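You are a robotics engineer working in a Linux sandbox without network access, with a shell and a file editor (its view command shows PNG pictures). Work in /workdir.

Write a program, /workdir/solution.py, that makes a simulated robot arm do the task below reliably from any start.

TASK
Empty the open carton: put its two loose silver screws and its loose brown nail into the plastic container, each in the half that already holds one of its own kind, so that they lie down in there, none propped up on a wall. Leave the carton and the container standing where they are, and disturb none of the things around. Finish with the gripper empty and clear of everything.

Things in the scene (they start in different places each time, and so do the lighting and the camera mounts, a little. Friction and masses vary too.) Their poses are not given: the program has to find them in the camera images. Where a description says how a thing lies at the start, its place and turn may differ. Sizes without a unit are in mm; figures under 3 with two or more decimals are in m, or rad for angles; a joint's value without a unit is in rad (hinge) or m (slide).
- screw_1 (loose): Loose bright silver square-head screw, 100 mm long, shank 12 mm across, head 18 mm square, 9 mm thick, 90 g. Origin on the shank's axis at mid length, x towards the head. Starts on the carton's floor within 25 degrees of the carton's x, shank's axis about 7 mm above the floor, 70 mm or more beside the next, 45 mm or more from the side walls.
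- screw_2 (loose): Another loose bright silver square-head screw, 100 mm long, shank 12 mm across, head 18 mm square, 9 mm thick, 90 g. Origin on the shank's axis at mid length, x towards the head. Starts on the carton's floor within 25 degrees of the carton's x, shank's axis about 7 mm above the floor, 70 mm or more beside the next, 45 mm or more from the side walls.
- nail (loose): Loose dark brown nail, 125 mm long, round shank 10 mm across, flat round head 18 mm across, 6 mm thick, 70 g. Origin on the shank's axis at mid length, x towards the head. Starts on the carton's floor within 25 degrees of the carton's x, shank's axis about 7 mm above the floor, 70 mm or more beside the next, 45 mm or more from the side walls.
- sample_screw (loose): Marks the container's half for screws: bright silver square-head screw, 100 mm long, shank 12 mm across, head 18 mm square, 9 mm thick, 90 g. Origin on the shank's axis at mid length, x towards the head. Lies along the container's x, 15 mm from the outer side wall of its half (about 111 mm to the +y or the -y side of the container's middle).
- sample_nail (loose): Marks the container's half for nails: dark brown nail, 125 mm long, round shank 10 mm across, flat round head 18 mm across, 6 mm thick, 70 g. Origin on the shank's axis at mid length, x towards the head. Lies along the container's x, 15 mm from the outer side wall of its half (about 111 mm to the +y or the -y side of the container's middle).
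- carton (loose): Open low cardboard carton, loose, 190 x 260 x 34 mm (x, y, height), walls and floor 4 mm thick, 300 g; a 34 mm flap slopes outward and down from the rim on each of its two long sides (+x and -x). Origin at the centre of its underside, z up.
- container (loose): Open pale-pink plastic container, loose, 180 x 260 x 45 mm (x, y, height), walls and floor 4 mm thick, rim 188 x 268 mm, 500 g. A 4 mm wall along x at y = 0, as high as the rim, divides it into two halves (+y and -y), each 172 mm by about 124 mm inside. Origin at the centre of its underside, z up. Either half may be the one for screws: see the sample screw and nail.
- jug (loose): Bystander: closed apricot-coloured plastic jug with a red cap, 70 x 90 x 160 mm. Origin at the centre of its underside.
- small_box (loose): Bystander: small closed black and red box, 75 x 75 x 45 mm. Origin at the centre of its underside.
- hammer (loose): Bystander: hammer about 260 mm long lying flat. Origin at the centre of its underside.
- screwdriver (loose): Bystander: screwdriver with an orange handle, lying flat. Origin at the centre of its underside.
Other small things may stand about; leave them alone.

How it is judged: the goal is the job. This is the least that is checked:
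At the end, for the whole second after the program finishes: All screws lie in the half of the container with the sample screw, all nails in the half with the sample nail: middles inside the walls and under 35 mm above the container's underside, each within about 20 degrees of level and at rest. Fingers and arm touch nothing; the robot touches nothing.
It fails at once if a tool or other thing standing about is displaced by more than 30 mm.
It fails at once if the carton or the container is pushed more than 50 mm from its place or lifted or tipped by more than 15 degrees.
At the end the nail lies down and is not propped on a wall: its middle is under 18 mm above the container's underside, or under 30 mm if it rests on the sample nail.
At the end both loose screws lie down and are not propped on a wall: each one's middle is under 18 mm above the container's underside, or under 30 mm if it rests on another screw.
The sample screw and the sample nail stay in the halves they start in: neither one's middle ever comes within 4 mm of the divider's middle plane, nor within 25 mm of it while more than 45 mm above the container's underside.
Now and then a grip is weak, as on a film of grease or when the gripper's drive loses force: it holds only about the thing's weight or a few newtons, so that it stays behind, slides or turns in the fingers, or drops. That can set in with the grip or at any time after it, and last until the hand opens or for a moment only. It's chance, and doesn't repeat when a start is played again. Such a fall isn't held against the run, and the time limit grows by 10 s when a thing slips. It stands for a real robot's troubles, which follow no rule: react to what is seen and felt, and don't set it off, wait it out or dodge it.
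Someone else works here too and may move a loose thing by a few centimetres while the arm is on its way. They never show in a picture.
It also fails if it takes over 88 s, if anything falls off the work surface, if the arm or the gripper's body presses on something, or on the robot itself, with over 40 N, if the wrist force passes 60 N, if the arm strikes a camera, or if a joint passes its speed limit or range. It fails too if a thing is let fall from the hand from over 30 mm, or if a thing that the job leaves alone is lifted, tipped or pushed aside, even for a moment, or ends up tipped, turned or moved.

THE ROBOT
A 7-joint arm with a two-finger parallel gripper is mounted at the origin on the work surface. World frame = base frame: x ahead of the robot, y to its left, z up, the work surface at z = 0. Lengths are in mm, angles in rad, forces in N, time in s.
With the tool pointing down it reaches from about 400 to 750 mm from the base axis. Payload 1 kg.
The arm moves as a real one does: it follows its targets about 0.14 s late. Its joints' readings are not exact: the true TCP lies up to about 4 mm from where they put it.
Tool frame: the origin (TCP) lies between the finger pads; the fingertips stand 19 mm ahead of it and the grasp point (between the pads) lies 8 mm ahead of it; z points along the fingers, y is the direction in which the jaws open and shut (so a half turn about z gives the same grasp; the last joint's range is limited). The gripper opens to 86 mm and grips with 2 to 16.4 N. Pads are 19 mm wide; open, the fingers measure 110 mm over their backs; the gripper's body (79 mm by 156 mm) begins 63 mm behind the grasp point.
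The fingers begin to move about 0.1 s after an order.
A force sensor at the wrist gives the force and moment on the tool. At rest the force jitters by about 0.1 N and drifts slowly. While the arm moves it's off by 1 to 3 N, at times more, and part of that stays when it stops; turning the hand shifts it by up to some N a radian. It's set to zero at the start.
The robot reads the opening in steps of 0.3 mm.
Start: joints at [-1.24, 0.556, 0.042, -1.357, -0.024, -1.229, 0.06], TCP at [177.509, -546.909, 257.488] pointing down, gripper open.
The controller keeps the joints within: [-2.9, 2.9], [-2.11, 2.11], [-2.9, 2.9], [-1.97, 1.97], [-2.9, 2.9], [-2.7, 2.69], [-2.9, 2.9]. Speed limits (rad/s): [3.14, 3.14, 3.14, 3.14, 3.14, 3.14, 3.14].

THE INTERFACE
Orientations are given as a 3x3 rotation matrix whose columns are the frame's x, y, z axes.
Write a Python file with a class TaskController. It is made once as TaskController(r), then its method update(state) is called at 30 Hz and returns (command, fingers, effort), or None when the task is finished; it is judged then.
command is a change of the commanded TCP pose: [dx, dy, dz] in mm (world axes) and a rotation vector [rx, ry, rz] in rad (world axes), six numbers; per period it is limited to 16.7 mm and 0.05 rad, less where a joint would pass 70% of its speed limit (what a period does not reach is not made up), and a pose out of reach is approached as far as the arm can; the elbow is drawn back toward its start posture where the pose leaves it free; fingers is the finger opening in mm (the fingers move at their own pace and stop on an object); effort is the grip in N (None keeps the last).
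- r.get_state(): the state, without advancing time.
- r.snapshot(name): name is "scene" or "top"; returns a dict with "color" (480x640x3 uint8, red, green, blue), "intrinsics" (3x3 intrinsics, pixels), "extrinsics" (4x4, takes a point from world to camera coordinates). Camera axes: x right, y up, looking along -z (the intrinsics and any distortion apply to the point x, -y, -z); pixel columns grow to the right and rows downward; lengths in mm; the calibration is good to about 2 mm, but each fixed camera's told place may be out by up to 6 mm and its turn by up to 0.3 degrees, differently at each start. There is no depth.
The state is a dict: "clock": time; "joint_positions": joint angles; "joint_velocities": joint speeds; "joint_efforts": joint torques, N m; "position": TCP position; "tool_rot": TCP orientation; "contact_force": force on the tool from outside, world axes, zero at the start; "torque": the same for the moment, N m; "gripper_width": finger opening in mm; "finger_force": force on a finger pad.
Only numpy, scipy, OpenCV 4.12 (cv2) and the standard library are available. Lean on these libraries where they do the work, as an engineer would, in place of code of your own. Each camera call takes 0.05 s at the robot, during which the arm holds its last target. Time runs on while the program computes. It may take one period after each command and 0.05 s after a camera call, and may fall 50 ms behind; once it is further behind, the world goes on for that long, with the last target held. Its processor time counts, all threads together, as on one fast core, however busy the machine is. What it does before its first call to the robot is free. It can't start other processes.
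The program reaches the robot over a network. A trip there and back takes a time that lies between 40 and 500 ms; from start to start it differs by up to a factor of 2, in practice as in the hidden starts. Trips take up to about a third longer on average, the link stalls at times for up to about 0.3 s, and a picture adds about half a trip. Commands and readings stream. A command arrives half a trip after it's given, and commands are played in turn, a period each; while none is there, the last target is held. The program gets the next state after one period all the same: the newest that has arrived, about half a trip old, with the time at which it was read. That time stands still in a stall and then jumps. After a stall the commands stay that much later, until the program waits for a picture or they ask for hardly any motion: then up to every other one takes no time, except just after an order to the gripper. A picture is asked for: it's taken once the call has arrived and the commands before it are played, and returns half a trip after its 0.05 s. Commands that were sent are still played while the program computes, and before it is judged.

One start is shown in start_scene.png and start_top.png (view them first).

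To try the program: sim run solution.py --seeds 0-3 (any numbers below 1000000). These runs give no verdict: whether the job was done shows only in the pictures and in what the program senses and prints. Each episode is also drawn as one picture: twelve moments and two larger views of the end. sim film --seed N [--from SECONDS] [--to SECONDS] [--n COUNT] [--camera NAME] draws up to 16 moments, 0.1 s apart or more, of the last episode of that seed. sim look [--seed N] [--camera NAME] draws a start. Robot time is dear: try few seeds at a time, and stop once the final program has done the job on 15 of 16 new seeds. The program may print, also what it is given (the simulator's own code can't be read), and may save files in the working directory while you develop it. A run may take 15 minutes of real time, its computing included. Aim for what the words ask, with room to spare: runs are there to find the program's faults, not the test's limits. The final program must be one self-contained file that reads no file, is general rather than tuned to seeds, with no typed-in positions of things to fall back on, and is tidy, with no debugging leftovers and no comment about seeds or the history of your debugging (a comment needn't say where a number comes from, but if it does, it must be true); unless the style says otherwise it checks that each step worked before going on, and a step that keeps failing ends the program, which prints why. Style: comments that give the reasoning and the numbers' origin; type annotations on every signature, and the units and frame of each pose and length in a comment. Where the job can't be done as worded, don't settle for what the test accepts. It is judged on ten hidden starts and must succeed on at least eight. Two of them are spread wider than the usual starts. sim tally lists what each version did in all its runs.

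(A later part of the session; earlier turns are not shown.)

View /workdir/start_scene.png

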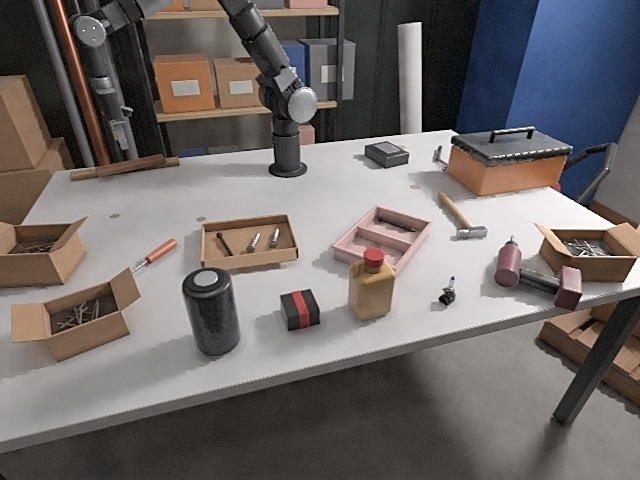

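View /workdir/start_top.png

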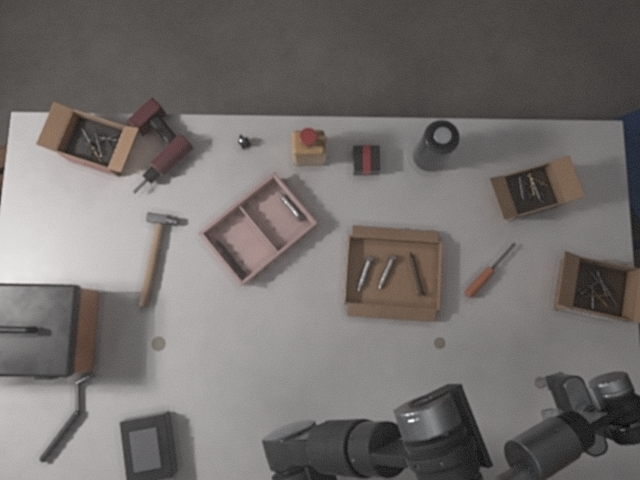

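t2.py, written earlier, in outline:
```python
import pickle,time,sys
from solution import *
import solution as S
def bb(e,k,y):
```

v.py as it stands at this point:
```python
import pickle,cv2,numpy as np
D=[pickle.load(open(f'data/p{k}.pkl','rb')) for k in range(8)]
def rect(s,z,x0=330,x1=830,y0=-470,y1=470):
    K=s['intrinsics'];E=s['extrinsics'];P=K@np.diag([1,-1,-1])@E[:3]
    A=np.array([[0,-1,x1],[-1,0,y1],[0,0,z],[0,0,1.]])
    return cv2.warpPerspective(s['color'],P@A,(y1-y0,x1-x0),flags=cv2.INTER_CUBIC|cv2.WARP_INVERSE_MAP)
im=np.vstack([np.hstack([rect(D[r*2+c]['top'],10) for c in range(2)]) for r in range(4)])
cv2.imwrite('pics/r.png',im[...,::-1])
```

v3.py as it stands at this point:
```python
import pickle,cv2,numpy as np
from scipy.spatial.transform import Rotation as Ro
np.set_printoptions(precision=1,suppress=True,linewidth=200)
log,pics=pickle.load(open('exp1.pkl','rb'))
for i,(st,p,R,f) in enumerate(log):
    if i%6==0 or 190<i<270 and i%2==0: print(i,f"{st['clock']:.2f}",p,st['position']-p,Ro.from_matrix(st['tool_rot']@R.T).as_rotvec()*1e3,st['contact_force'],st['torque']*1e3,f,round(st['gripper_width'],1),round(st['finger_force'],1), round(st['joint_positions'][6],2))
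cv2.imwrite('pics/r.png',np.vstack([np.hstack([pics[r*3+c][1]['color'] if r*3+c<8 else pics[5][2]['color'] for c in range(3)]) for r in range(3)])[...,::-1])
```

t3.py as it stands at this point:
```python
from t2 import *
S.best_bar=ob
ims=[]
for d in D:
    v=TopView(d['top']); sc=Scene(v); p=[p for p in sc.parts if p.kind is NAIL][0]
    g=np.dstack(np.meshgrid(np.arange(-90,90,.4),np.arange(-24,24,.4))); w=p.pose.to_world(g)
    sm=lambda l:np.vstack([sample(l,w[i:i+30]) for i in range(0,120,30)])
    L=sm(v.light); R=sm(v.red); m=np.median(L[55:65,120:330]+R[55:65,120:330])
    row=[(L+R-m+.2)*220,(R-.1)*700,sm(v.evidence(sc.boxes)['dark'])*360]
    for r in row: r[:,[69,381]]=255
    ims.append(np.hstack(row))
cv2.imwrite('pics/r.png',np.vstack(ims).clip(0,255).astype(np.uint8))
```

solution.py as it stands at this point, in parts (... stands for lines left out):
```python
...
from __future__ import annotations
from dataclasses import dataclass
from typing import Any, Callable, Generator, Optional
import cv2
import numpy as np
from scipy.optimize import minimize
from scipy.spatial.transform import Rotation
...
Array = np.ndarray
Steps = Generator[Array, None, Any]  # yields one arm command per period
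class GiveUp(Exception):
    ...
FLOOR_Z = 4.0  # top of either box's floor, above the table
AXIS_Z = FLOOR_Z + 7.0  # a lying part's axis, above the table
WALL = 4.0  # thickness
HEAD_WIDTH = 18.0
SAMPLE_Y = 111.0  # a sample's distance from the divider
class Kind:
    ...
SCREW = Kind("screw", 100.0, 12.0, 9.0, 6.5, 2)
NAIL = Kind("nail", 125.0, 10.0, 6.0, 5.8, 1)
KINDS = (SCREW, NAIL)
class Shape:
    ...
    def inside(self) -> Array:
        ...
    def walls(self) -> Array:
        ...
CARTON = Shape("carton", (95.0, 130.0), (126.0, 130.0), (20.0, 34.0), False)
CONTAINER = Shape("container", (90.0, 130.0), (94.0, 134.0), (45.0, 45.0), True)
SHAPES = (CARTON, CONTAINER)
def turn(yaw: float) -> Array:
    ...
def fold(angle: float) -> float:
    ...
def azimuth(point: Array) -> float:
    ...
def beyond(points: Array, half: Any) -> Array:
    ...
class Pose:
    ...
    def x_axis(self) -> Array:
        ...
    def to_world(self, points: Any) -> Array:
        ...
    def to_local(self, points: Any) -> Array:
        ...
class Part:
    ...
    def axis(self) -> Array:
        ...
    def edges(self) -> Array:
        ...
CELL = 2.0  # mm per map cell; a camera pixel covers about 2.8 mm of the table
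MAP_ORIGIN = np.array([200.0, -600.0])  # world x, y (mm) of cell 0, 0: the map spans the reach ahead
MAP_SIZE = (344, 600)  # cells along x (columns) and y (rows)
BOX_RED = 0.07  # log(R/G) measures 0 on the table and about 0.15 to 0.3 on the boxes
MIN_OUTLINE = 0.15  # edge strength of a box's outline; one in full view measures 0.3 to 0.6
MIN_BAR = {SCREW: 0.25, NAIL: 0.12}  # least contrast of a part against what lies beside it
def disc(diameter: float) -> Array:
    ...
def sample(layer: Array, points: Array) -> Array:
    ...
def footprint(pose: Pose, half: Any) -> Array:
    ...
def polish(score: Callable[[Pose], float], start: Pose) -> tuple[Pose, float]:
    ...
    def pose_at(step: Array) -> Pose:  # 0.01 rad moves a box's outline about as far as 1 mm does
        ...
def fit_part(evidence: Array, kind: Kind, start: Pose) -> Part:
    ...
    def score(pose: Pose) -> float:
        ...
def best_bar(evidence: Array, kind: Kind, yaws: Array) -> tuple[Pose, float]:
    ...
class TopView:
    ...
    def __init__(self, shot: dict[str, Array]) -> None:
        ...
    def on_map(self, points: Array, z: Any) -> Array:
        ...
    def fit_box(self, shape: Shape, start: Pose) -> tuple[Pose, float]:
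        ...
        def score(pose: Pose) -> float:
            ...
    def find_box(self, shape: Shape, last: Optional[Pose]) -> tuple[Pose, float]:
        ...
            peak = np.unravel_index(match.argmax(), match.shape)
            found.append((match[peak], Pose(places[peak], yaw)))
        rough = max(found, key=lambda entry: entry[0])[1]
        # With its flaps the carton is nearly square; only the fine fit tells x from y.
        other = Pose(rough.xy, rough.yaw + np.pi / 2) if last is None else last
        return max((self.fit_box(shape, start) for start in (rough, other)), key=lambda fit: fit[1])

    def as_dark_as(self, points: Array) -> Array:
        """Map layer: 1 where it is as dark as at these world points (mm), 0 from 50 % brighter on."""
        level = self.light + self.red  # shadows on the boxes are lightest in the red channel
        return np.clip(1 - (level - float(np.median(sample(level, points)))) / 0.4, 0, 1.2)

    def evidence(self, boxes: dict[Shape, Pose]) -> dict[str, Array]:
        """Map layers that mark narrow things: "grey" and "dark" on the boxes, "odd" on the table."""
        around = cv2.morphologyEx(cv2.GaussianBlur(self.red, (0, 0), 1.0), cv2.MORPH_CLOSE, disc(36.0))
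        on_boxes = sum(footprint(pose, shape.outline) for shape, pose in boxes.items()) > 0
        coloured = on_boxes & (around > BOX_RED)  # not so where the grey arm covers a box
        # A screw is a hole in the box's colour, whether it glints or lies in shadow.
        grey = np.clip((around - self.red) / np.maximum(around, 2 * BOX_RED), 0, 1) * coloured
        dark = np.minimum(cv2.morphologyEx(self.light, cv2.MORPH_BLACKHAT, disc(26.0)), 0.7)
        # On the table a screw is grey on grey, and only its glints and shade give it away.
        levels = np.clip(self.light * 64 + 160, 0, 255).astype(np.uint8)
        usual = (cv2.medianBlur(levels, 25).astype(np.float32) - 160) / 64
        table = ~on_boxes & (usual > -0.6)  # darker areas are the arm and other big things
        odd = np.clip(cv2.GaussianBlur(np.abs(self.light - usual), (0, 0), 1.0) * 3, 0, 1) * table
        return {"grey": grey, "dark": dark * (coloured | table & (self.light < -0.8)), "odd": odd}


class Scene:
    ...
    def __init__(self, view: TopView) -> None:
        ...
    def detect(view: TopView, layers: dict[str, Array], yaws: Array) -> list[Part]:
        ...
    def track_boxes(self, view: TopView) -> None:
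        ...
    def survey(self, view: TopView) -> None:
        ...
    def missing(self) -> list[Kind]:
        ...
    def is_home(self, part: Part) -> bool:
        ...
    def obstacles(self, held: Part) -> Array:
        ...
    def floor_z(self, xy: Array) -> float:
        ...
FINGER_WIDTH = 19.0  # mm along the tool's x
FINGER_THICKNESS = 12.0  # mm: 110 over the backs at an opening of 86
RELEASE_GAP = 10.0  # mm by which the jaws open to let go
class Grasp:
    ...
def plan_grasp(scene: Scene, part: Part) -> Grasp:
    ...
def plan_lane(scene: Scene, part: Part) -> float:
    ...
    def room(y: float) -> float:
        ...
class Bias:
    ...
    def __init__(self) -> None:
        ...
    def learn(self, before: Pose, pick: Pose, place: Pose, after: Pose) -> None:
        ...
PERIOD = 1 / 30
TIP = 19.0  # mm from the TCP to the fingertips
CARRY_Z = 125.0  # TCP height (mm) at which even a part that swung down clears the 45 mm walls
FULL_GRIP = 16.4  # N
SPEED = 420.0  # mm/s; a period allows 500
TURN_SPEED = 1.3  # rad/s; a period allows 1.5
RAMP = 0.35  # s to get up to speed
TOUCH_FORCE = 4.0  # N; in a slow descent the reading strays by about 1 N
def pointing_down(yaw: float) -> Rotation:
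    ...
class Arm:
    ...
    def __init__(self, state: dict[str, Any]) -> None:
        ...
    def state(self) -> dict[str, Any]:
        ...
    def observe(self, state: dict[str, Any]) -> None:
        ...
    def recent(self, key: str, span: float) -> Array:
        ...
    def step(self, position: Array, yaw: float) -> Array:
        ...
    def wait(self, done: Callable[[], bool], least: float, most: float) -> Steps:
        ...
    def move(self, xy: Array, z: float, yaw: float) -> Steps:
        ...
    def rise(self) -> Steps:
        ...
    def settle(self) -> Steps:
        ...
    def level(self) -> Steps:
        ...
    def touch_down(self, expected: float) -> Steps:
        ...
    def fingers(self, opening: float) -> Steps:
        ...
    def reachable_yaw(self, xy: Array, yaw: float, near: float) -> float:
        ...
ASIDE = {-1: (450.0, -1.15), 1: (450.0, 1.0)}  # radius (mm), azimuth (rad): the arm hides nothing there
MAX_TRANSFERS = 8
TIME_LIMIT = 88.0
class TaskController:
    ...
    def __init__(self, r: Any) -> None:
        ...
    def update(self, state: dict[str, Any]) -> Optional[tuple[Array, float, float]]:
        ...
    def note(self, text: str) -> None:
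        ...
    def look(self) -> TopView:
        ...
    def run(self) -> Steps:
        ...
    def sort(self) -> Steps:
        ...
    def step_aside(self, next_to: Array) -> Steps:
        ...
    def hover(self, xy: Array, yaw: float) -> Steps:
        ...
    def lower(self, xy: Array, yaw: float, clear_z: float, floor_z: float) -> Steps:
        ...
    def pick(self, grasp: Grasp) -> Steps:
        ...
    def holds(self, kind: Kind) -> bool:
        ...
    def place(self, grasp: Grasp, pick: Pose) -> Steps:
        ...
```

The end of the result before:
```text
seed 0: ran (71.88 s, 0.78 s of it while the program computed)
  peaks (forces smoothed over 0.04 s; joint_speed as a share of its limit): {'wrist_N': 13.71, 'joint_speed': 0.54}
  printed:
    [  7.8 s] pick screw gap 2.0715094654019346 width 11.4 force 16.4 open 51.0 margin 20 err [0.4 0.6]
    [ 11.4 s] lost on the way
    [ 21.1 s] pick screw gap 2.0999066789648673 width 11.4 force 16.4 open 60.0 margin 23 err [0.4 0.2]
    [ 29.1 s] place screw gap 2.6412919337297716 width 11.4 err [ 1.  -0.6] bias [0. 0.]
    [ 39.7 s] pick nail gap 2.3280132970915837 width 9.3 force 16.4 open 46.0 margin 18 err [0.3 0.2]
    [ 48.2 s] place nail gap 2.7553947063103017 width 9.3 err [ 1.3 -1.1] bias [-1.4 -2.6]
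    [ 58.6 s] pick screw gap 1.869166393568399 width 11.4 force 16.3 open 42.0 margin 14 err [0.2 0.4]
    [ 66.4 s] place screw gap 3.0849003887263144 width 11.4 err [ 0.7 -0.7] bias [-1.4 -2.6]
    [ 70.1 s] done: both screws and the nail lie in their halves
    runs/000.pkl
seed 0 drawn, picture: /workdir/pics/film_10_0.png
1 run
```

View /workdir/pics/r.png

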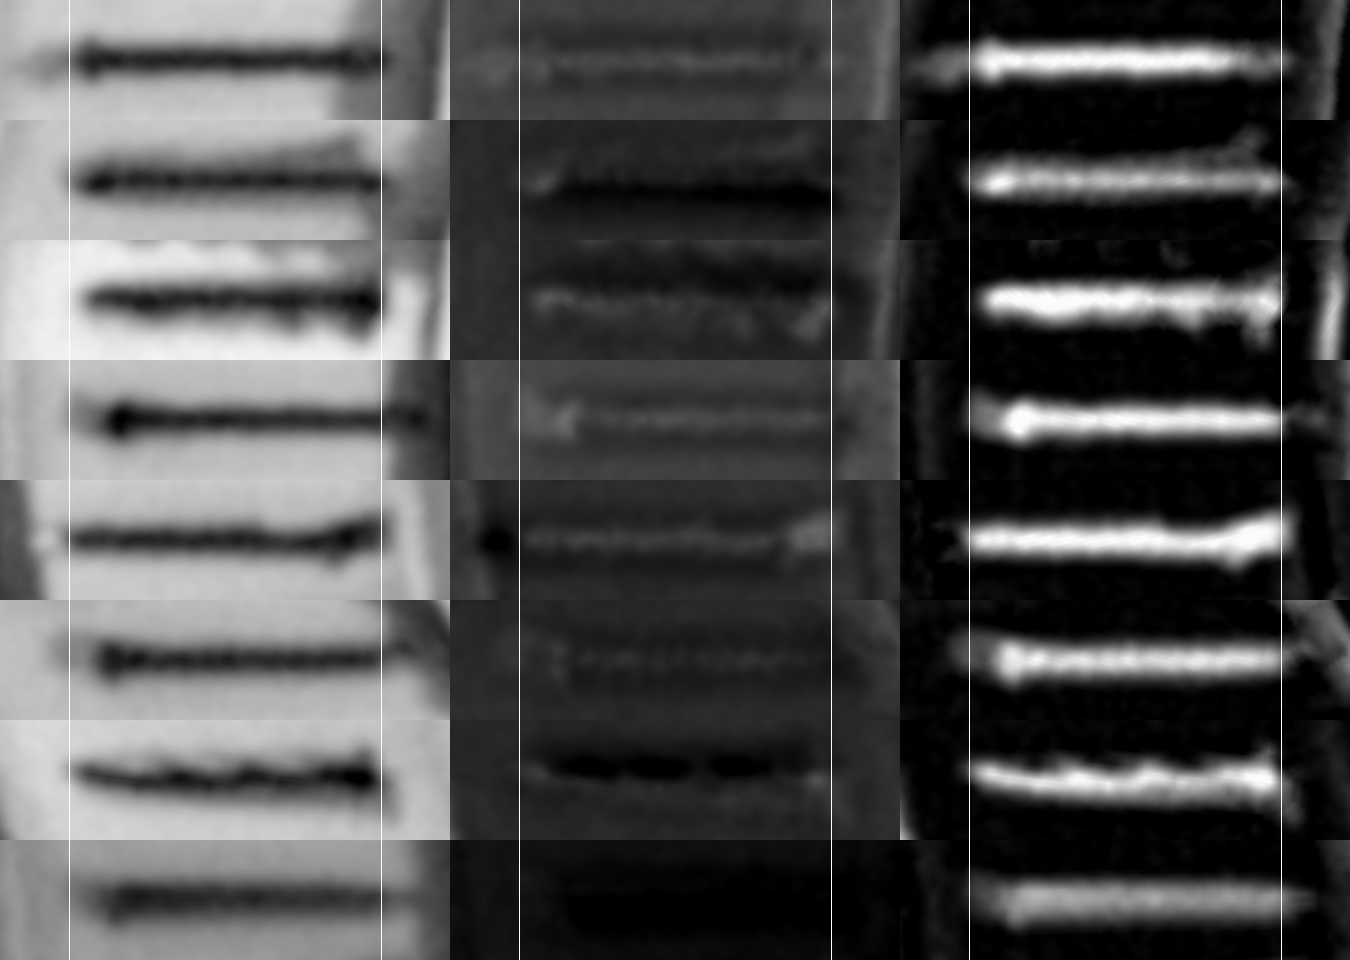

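```bash
cd /workdir; cat > rv.py <<'E'
# replay a run's pictures
import sys,pickle
from t2 import *
def rep(fn):
    shots,log,notes=pickle.load(open(fn,'rb')); ims=[]; sc=None
    for n,st,x in shots:
        if n!='top': continue
        v=TopView(x); print(f"\n{st['clock']:.1f}",end=' ')
        if sc is None: sc=Scene(v)
        elif abs(azimuth(st['position']))>.8: sc.survey(v)
        else: sc.track_boxes(v)
        print([(p.xy.round(),round(np.degrees(p.yaw),1).item()) for p in sc.boxes.values()],[(p.kind.name[0],p.pose.xy.round()) for p in sc.parts],end='')
        im=cv2.resize(draw(x,sc),None,fx=.7,fy=.7,interpolation=cv2.INTER_AREA); cv2.putText(im,f"{st['clock']:.1f}",(5,20),0,.7,(255,0,0),2); ims.append(im)
    while len(ims)%3: ims.append(ims[0]*0)
    return ims
if __name__=='__main__':
    ims=sum([rep(f'runs/{int(a):03d}.pkl') for a in sys.argv[1:]],[])
    cv2.imwrite('pics/r.png',np.vstack([np.hstack(ims[i:i+3]) for i in range(0,len(ims),3)])[...,::-1])
E
cat > lg.py <<'E'
import sys,pickle,numpy as np
np.set_printoptions(precision=1,suppress=True,linewidth=200)
shots,log,notes=pickle.load(open(f'runs/{int(sys.argv[1]):03d}.pkl','rb'))
a,b,k=float(sys.argv[2]),float(sys.argv[3]),int(sys.argv[4])
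for st,t,o in log[::k]:
    if a<=st['clock']<=b: print(f"{st['clock']:.2f}",t,st['position'],st['contact_force'],(st['torque']*1e3).round(),o,round(st['gripper_width'],1),round(st['finger_force'],1))
E
python3 rv.py 0; echo; python3 lg.py 0 0 12 4
```

View /workdir/pics/r.png

View /workdir/pics/film_10_0.png

```text

0.1 screw:0.61 screw:0.50 nail:0.48 [(array([533., 247.]), 76.2), (array([ 595., -246.]), 160.6)] [('s', array([457., 268.])), ('s', array([522., 247.])), ('n', array([603., 228.]))]
8.6 [(array([533., 246.]), 76.3), (array([ 595., -245.]), 160.6)] [('s', array([457., 268.])), ('s', array([522., 247.])), ('n', array([603., 228.]))]
14.0 screw:0.59 screw:0.52 nail:0.50 [(array([533., 247.]), 76.1), (array([ 595., -246.]), 160.7)] [('s', array([457., 268.])), ('s', array([530., 245.])), ('n', array([603., 228.]))]
21.9 [(array([533., 245.]), 76.2), (array([ 595., -245.]), 160.6)] [('s', array([457., 268.])), ('s', array([530., 245.])), ('n', array([603., 228.]))]
33.3 screw:0.58 screw:0.53 nail:0.50 [(array([533., 247.]), 76.1), (array([ 595., -247.]), 160.7)] [('s', array([457., 268.])), ('s', array([ 618., -177.])), ('n', array([603., 229.]))]
40.5 [(array([534., 246.]), 75.9), (array([ 594., -246.]), 160.7)] [('s', array([457., 268.])), ('s', array([ 618., -177.])), ('n', array([603., 229.]))]
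52.4 screw:0.58 screw:0.51 nail:0.51 [(array([533., 247.]), 76.2), (array([ 595., -246.]), 160.6)] [('s', array([457., 268.])), ('s', array([ 618., -177.])), ('n', array([ 596., -305.]))]
59.3 [(array([534., 246.]), 76.4), (array([ 595., -246.]), 160.6)] [('s', array([457., 268.])), ('s', array([ 618., -177.])), ('n', array([ 596., -305.]))]
70.4 screw:0.50 screw:0.41 nail:0.53 [(array([533., 247.]), 76.2), (array([ 595., -246.]), 160.6)] [('s', array([ 618., -177.])), ('s', array([ 610., -215.])), ('n', array([ 596., -305.]))]
0.00 [ 178.7 -542.2  247.7] [ 177.5 -542.6  247.8] [0. 0. 0.] [-3. -2. -4.] 51.0 85.5 0.0
0.45 [ 195.  -536.8  245.5] [ 177.5 -543.3  249.1] [-0.2 -0.5  1.3] [-27.  22.  -6.] 51.0 85.5 0.0
0.58 [ 229.4 -523.4  240.8] [ 178.2 -542.6  248.5] [-2.   0.  -0.1] [-20.  82.  -5.] 51.0 75.6 0.0
0.72 [ 277.1 -500.4  234.2] [ 198.5 -539.4  250.1] [-2.3 -1.4  0.8] [-55.  85.   8.] 51.0 54.6 0.0
0.85 [ 323.5 -472.4  227.3] [ 238.5 -523.8  246.8] [-1.2 -1.8  1.2] [-31.  79.   3.] 51.0 51.3 0.0
0.98 [ 367.1 -440.1  220.5] [ 286.1 -499.7  240.1] [-2.5 -1.1 -0.4] [-12.  49.  16.] 51.0 51.0 0.0
1.12 [ 407.5 -403.7  213.7] [ 332.  -470.8  233.4] [-3.3  0.2  0.8] [-28.  85.  17.] 51.0 51.0 0.0
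1.25 [ 444.3 -363.7  206.9] [ 375.1 -437.7  227. ] [-3.4 -0.9  1. ] [-53.  96.  22.] 51.0 51.0 0.0
1.38 [ 477.2 -320.3  200.1] [ 414.8 -400.7  221.1] [-2.8  0.7  0.9] [-24. 104.  29.] 51.0 51.0 0.0
1.52 [ 505.9 -274.   193.2] [ 451.  -360.2  215.6] [-3.6 -0.4  0.6] [-54. 136.  19.] 51.0 51.0 0.0
1.65 [ 530.1 -225.1  186.4] [ 483.2 -316.5  210.6] [-4.2 -1.   1.6] [-64. 141.  41.] 51.0 51.0 0.0
1.78 [ 549.5 -174.1  179.6] [ 511.3 -269.8  204.7] [-6.9 -1.9  0.4] [-80. 163.  42.] 51.0 51.0 0.0
1.92 [ 564.1 -121.4  172.8] [ 534.5 -220.5  197.8] [-4.1 -3.3  1.3] [-100.  161.   51.] 51.0 51.0 0.0
2.05 [573.6 -67.6 165.9] [ 553.1 -169.2  191. ] [-3.8 -3.8  1.1] [-132.  171.   62.] 51.0 51.0 0.0
2.18 [578.  -13.  159.1] [ 566.8 -116.3  184.2] [-6.7 -4.4  0.3] [-143.  167.   57.] 51.0 51.0 0.0
2.32 [577.1  41.8 152.3] [575.5 -62.3 177.4] [-6.2 -3.9  2.4] [-167.  187.   66.] 51.0 51.0 0.0
2.45 [571.1  96.3 145.5] [579.   -7.7 170.5] [-5.7 -5.   0.3] [-181.  179.   73.] 51.0 51.0 0.0
2.58 [560.  150.1 138.6] [577.4  47.1 163.7] [-5.4 -6.5  0.9] [-193.  141.   72.] 51.0 51.0 0.0
2.72 [544.2 201.4 132. ] [570.5 101.5 156.9] [-4.4 -5.3 -0.7] [-216.  177.   77.] 51.0 51.0 0.0
2.85 [530.4 236.3 127.3] [558.6 155.1 150.1] [-3.9 -9.   1.5] [-242.  143.  100.] 51.0 51.0 0.0
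2.98 [523.2 252.3 125.2] [542.4 204.8 143.7] [-4.5 -8.5  1.1] [-183.  165.   89.] 51.0 51.0 0.0
3.12 [522.7 253.4 125. ] [529.1 237.  139.5] [-3.8 -8.   0.1] [-228.  165.   86.] 51.0 51.0 0.0
3.25 [522.7 253.4 125. ] [522.1 252.7 137.4] [-3.9 -7.5  1.2] [-172.  160.   97.] 51.0 51.0 0.0
3.38 [522.7 253.4 125. ] [520.7 247.1 134.2] [-3.9 -9.4  0.3] [-312.  142.   91.] 51.0 51.0 0.0
3.52 [522.7 253.4 125. ] [521.9 248.2 134.4] [-4.  -8.1  0.6] [-243.  139.   81.] 51.0 51.0 0.0
3.65 [522.7 253.4 125. ] [522.4 248.3 134.5] [-4.  -8.6  0.4] [-270.  138.   91.] 51.0 51.0 0.0
3.78 [522.5 248.9 130.8] [522.5 248.8 134.5] [-3.9 -8.9  0.5] [-264.  130.   87.] 51.0 51.0 0.0
3.92 [522.6 250.6 108.6] [522.7 249.  134.5] [-4.  -8.6  0.6] [-270.  145.   93.] 51.0 51.0 0.0
4.05 [522.7 252.8  81.4] [524.3 250.3 127.6] [-4.  -8.8  1.6] [-265.  160.   84.] 51.0 51.0 0.0
4.18 [522.7 253.4  74. ] [526.7 254.2 104.4] [-3.1 -9.6  1. ] [-247.   91.   94.] 51.0 51.0 0.0
4.32 [522.7 253.4  74. ] [524.  255.2  80.6] [-3.9 -8.2 -0.4] [-247.  139.   88.] 51.0 51.0 0.0
4.45 [522.7 253.4  70.3] [524.3 254.5  75.2] [-3.4 -8.3  0.5] [-255.  110.   90.] 51.0 51.0 0.0
4.58 [522.7 253.4  67.8] [523.3 254.2  73.8] [-3.5 -8.6  1. ] [-260.  130.   94.] 51.0 51.0 0.0
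4.72 [522.7 253.4  64.1] [521.8 253.4  69.7] [-3.7 -8.7  1. ] [-256.  125.   89.] 51.0 51.0 0.0
4.85 [522.7 253.4  60.5] [521.3 253.2  66.5] [-3.7 -9.1  0.6] [-261.  137.   93.] 51.0 51.0 0.0
4.98 [522.7 253.4  57.2] [522.1 253.6  63.2] [-3.5 -8.8  0.9] [-275.  132.   89.] 51.0 51.0 0.0
5.12 [522.7 253.4  53.8] [522.4 253.8  59.8] [-4.2 -8.7  0.7] [-272.  142.   89.] 51.0 51.0 0.0
5.25 [522.7 253.4  50.6] [522.7 253.9  56.6] [-3.9 -9.5  1. ] [-265.  127.  100.] 51.0 51.0 0.0
5.38 [522.7 253.4  47.3] [522.7 253.9  53.3] [-3.7 -8.2  1.1] [-270.  134.   78.] 51.0 51.0 0.0
5.52 [522.7 253.4  44.1] [522.8 254.   50.1] [-4.  -9.1  1.1] [-279.  119.   88.] 51.0 51.0 0.0
5.65 [522.7 253.4  40.8] [522.8 254.   46.8] [-4.2 -8.6  1. ] [-268.  138.   91.] 51.0 51.0 0.0
5.78 [522.7 253.4  37.6] [522.8 254.   43.6] [-3.6 -8.9  1. ] [-258.  129.   94.] 51.0 51.0 0.0
5.92 [522.7 253.4  34.3] [522.8 254.   40.3] [-3.4 -9.1  1. ] [-277.  136.   96.] 51.0 51.0 0.0
6.05 [522.7 253.4  31.1] [522.8 254.   37.1] [-3.9 -8.5  0.9] [-257.  145.   86.] 51.0 51.0 0.0
6.18 [522.7 253.4  27.8] [522.8 253.9  33.8] [-3.7 -8.6  1.1] [-257.  132.   81.] 51.0 51.0 0.0
6.32 [522.7 253.4  26.2] [522.8 254.   30.6] [-4.  -8.7  1.1] [-253.  135.   78.] 51.0 51.0 0.0
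6.45 [522.7 253.4  24.8] [522.8 253.9  27.4] [-3.8 -8.4  0.8] [-252.  131.   84.] 51.0 51.0 0.0
6.58 [522.7 253.4  23. ] [522.8 253.9  26.2] [-3.9 -8.6  1. ] [-260.  133.   89.] 51.0 51.0 0.0
6.72 [522.7 253.4  21.7] [523.1 254.1  25.2] [-4.7 -8.5  3.7] [-269.  272.   77.] 51.0 51.0 1.3
6.85 [522.7 253.4  26.1] [523.1 254.1  25. ] [-7.3 -8.8 11.1] [-363.  523.   59.] 51.0 51.0 5.2
6.98 [522.7 253.4  26.1] [523.1 254.1  25. ] [-7.  -8.8  8.8] [-361.  468.   59.] 51.0 51.0 4.0
7.12 [522.7 253.4  26.1] [523.1 254.   25.1] [-5.5 -8.7  5. ] [-340.  307.   76.] 51.0 51.0 2.1
7.25 [522.7 253.4  26.1] [523.1 254.   25.2] [-4.4 -8.5  1.8] [-312.  170.   81.] 0.0 51.0 0.7
7.38 [522.7 253.4  26.1] [522.8 254.1  25.4] [-3.8 -8.7  0.7] [-278.  132.   89.] 0.0 51.0 0.0
7.52 [522.7 253.4  26.1] [522.9 254.2  25.9] [-3.4 -8.6  0.6] [-250.  123.   95.] 0.0 41.1 0.0
7.65 [522.7 253.4  26.1] [522.8 254.   26.4] [-4.5 -8.6  0.9] [-248.  201.  104.] 0.0 18.0 0.0
7.78 [522.7 253.4  26.1] [522.9 254.   26.6] [-3.3 -8.2 -0.8] [-251.  113.   84.] 0.0 11.4 16.4
7.92 [522.7 253.4  33.4] [523.2 254.1  26.8] [-3.3 -7.9 -0. ] [-249.  108.   93.] 0.0 11.4 16.4
8.05 [522.7 253.4  60.3] [522.5 253.9  26.8] [-3.4 -8.1 -0.4] [-244.  102.   84.] 0.0 11.4 16.4
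8.18 [522.7 253.4  99.4] [518.3 252.   32.5] [-4.6 -8.6 -2.2] [-290.  190.   94.] 0.0 11.4 16.4
8.32 [522.7 253.4 121.3] [520.9 252.8  64.6] [-3.7 -9.1 -0.4] [-247.  103.   91.] 0.0 11.4 16.4
8.67 [523.2 252.6 125. ] [522.6 253.4 122.5] [-4.  -8.8 -0.2] [-259.  135.   88.] 0.0 11.4 16.4
8.80 [530.7 241.8 125. ] [521.8 253.  123. ] [-3.4 -8.6 -0.5] [-263.  117.   87.] 0.0 11.4 16.4
8.93 [545.8 217.9 125. ] [523.1 253.8 124.3] [-5.  -8.1 -0.4] [-231.  164.  104.] 0.0 11.7 6.9
9.07 [565.6 182.  125. ] [533.5 242.5 129.3] [-5.2 -8.4  1.7] [-217.  172.   94.] 0.0 0.9 0.0
9.20 [583.4 143.6 125. ] [550.5 214.  129.5] [-4.6 -8.3  0. ] [-217.  189.   76.] 0.0 0.6 0.0
9.33 [598.6 103.5 125. ] [570.1 177.7 129.4] [-4.  -7.5  0. ] [-214.  161.   83.] 0.0 0.6 0.0
9.47 [611.  62. 125.] [587.4 138.7 129.2] [-4.9 -7.3  0.9] [-195.  160.   72.] 0.0 0.6 0.0
9.60 [620.5  19.3 125. ] [602.2  98.5 129.1] [-3.8 -7.   2.5] [-189.  188.   75.] 0.0 0.6 0.0
9.73 [627.  -24.4 125. ] [614.1  56.8 129. ] [-5.6 -5.   0.5] [-149.  194.   71.] 0.0 0.6 0.0
9.87 [630.4 -69.  125. ] [623.2  14.  128.9] [-6.2 -4.4  0.3] [-123.  201.   55.] 0.0 0.6 0.0
10.00 [ 630.6 -114.1  125. ] [629.2 -29.9 128.8] [-5.5 -2.  -0.1] [-108.  183.   59.] 0.0 0.6 0.0
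10.13 [ 628.1 -153.4  125. ] [632.1 -74.6 128.7] [-4.5 -2.2 -1.2] [-81. 163.  50.] 0.0 0.6 0.0
10.27 [ 625.5 -176.2  125. ] [ 631.8 -119.6  128.5] [-6.  -2.6  0. ] [-78. 161.  42.] 0.0 0.6 0.0
10.40 [ 624.7 -182.4  125. ] [ 628.4 -157.5  128.4] [-5.  -1.9  1.4] [-93. 154.  31.] 0.0 0.6 0.0
10.53 [ 624.7 -182.4  125. ] [ 625.8 -177.7  128.3] [-3.9 -2.2  1.1] [-80. 159.  17.] 0.0 0.6 0.0
10.67 [ 624.7 -182.4  125. ] [ 624.5 -184.2  128.1] [-3.9 -2.2  1.5] [-84. 147.  20.] 0.0 0.6 0.0
10.80 [ 624.7 -182.4  125. ] [ 626.3 -180.6  126. ] [-4.3 -1.3  0.8] [ -3. 127.  29.] 0.0 0.6 0.0
10.93 [ 624.7 -182.4  125. ] [ 626.2 -181.5  124.2] [-4.1 -1.7  0.4] [-35. 147.  25.] 0.0 0.6 0.0
11.07 [ 624.7 -182.4  125. ] [ 624.5 -181.5  122.3] [-4.3 -1.2  0.3] [-22. 160.  36.] 0.0 0.6 0.0
11.20 [ 624.7 -182.4  125. ] [ 625.1 -181.9  124.3] [-4.5 -1.1  0.5] [-42. 146.  21.] 0.0 0.6 0.0
11.33 [ 624.7 -182.4  125. ] [ 624.8 -182.   124.8] [-4.7 -1.4  0.4] [-29. 166.  25.] 0.0 0.6 0.0
11.47 [ 625.2 -174.4  125. ] [ 624.8 -182.   125.1] [-4.7 -1.3  0.3] [-29. 159.  30.] 0.0 0.6 0.0
11.60 [ 625.5 -146.9  125. ] [ 624.7 -181.9  125.1] [-4.6 -1.6  0.7] [-59. 149.  27.] 0.0 0.6 0.0
11.73 [ 623.4 -100.1  125. ] [ 623.4 -174.8  125. ] [-3.7 -3.7  1. ] [-154.  171.   40.] 0.0 0.6 0.0
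11.87 [616.6 -47.2 125. ] [ 624.5 -141.9  125.2] [-5.5 -2.5  0.7] [-86. 137.  35.] 0.0 0.6 0.0
12.00 [605.4   3.9 125. ] [622.5 -91.8 125.4] [-3.7 -2.9 -0.2] [-62. 130.  33.] 0.0 0.6 0.0
```

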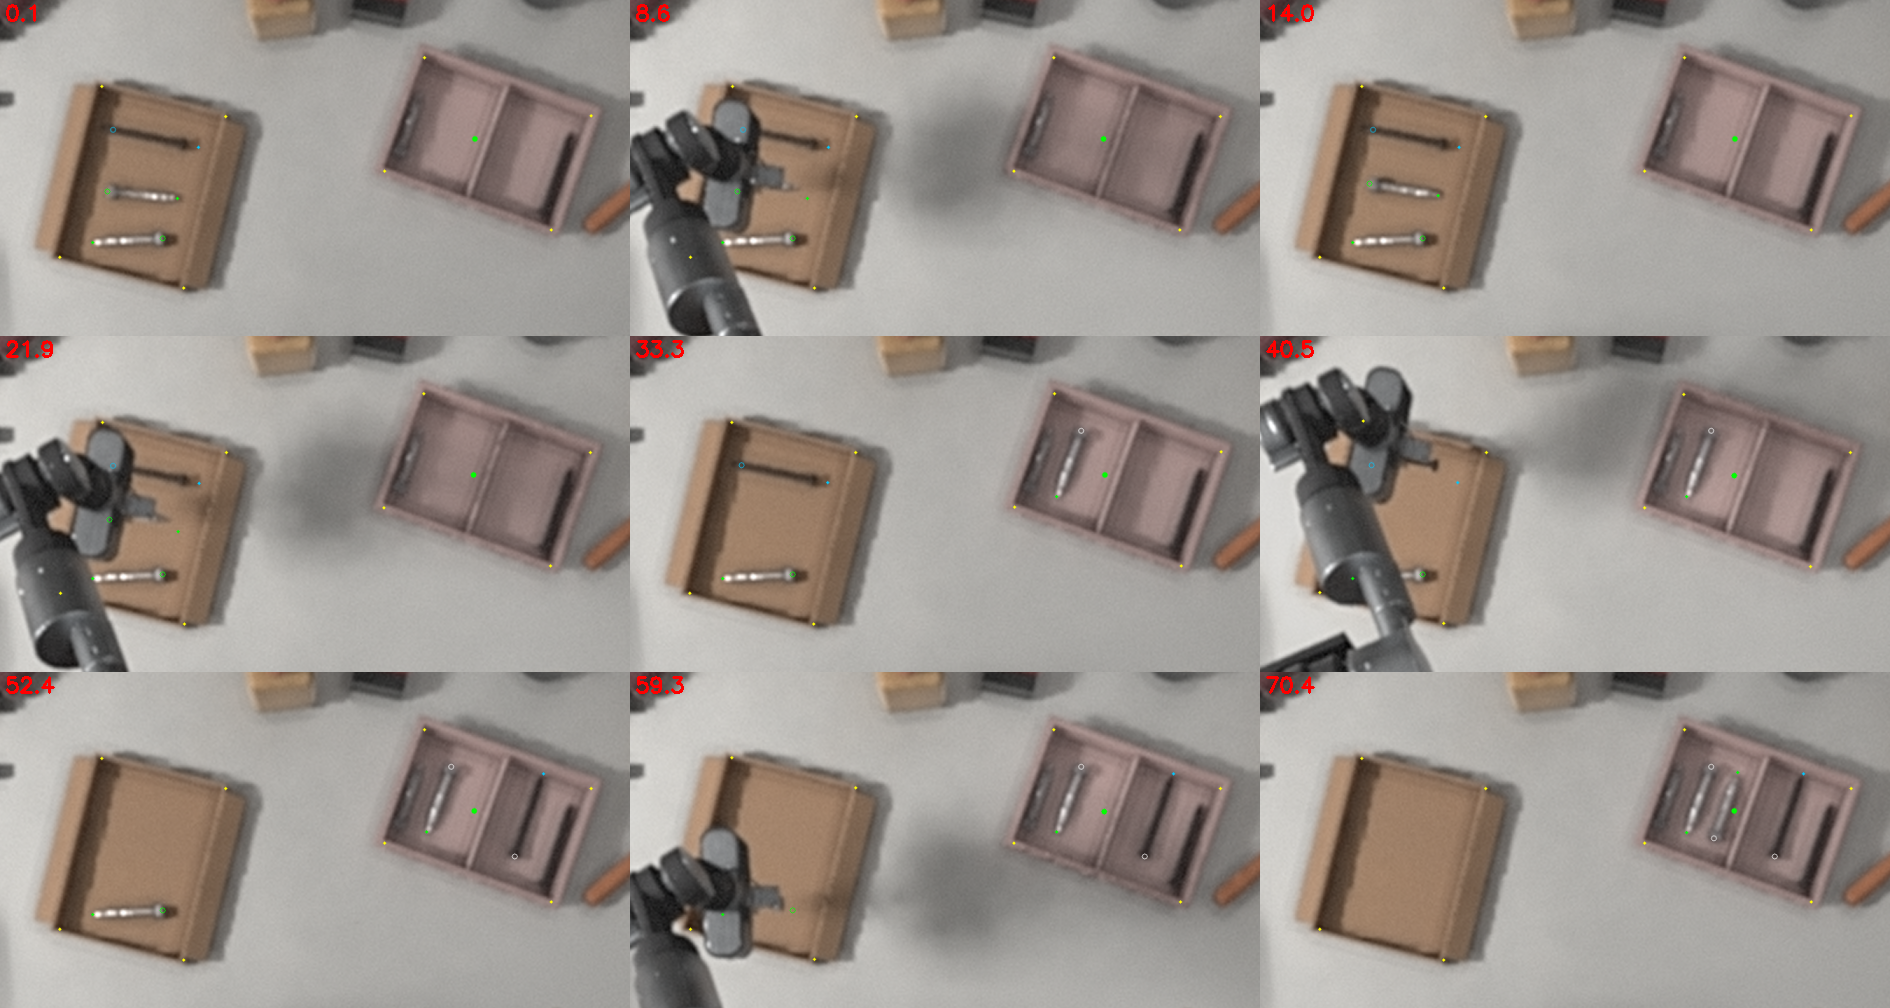

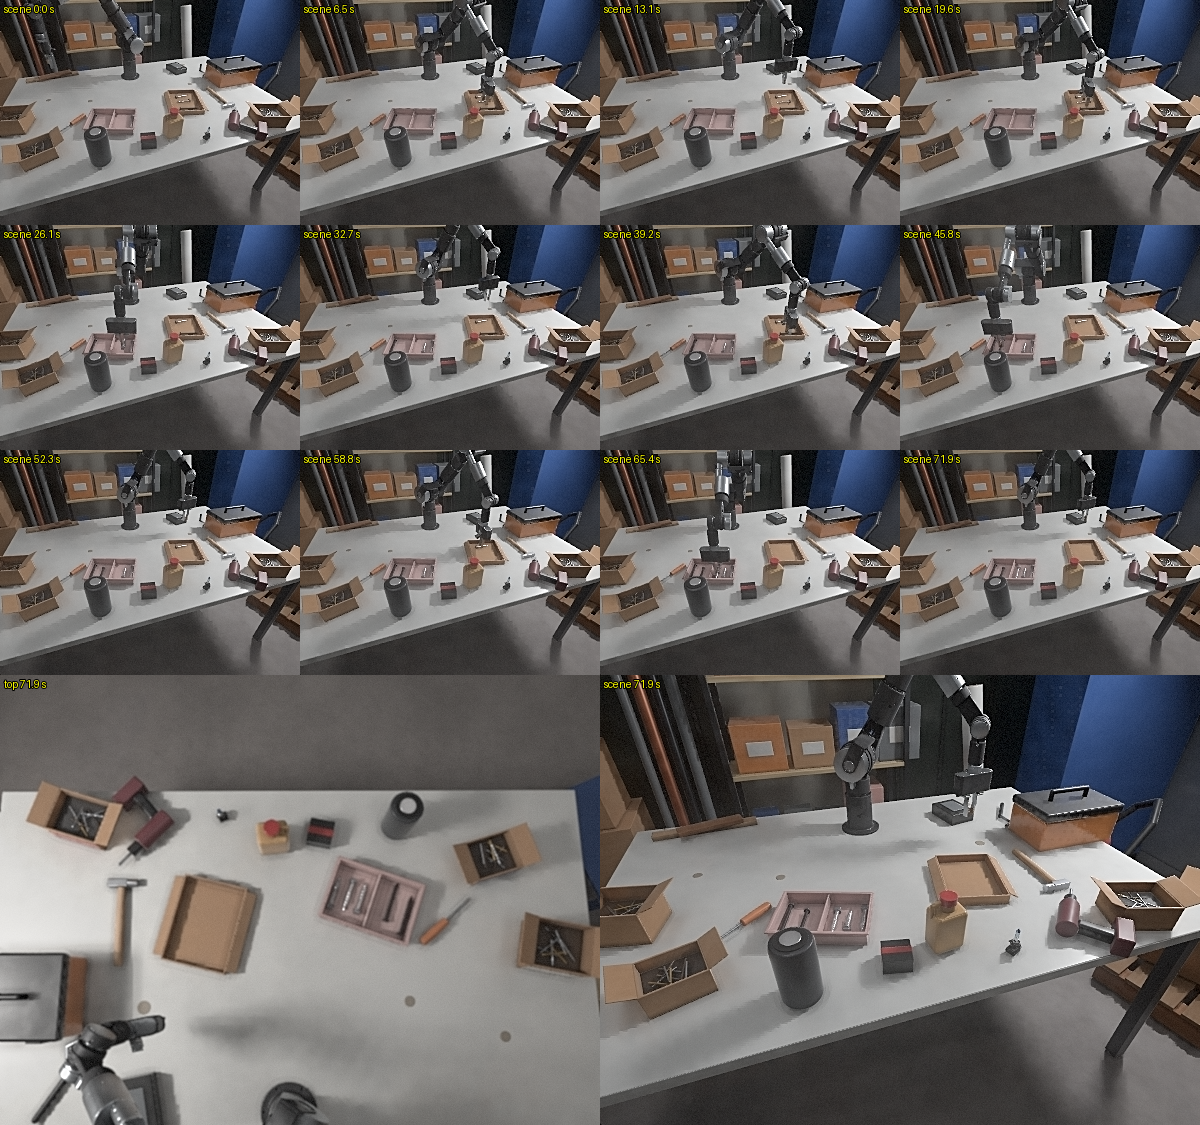

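```bash
cd /workdir; python3 - <<'E'
s=open('solution.py').read()
a=s.index('    def as_dark_as'); b=s.index('    def evidence(self')
s=s[:a]+'''    def as_dark_as(self, points: Array) -> Array:
        """Map layer: 1 on narrow things as dark as these world points (mm), much less on shadows."""
        level = self.light + self.red  # shadows on the boxes are lightest in the red channel
        around = cv2.morphologyEx(level, cv2.MORPH_CLOSE, disc(30.0))
        depth = np.maximum(around - float(np.median(sample(level, points))), 0.2)
        return np.minimum((around - level) / depth, 1.1) ** 2

'''+s[b:]
open('solution.py','w').write(s)
E
sed -i "s/sm(v.evidence(sc.boxes)\['dark'\])\*360/sm(v.as_dark_as(p.axis()))*200/" t3.py; python3 t3.py; sim tally
```

View /workdir/pics/r.png

```text
version 1, probe.py: 8 runs, on seeds 0-7; peak wrist force 2 N, highest fall 0 mm, largest shift of a thing to be left alone 0 mm
version 2, exp1.py: 1 runs, on seeds 2; peak wrist force 33 N, highest fall 0 mm, largest shift of a thing to be left alone 0 mm
version 3, dev.py: 1 runs, on seeds 0; peak wrist force 14 N, highest fall 66 mm, largest shift of a thing to be left alone 0 mm
The program as it stands hasn't run.
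```

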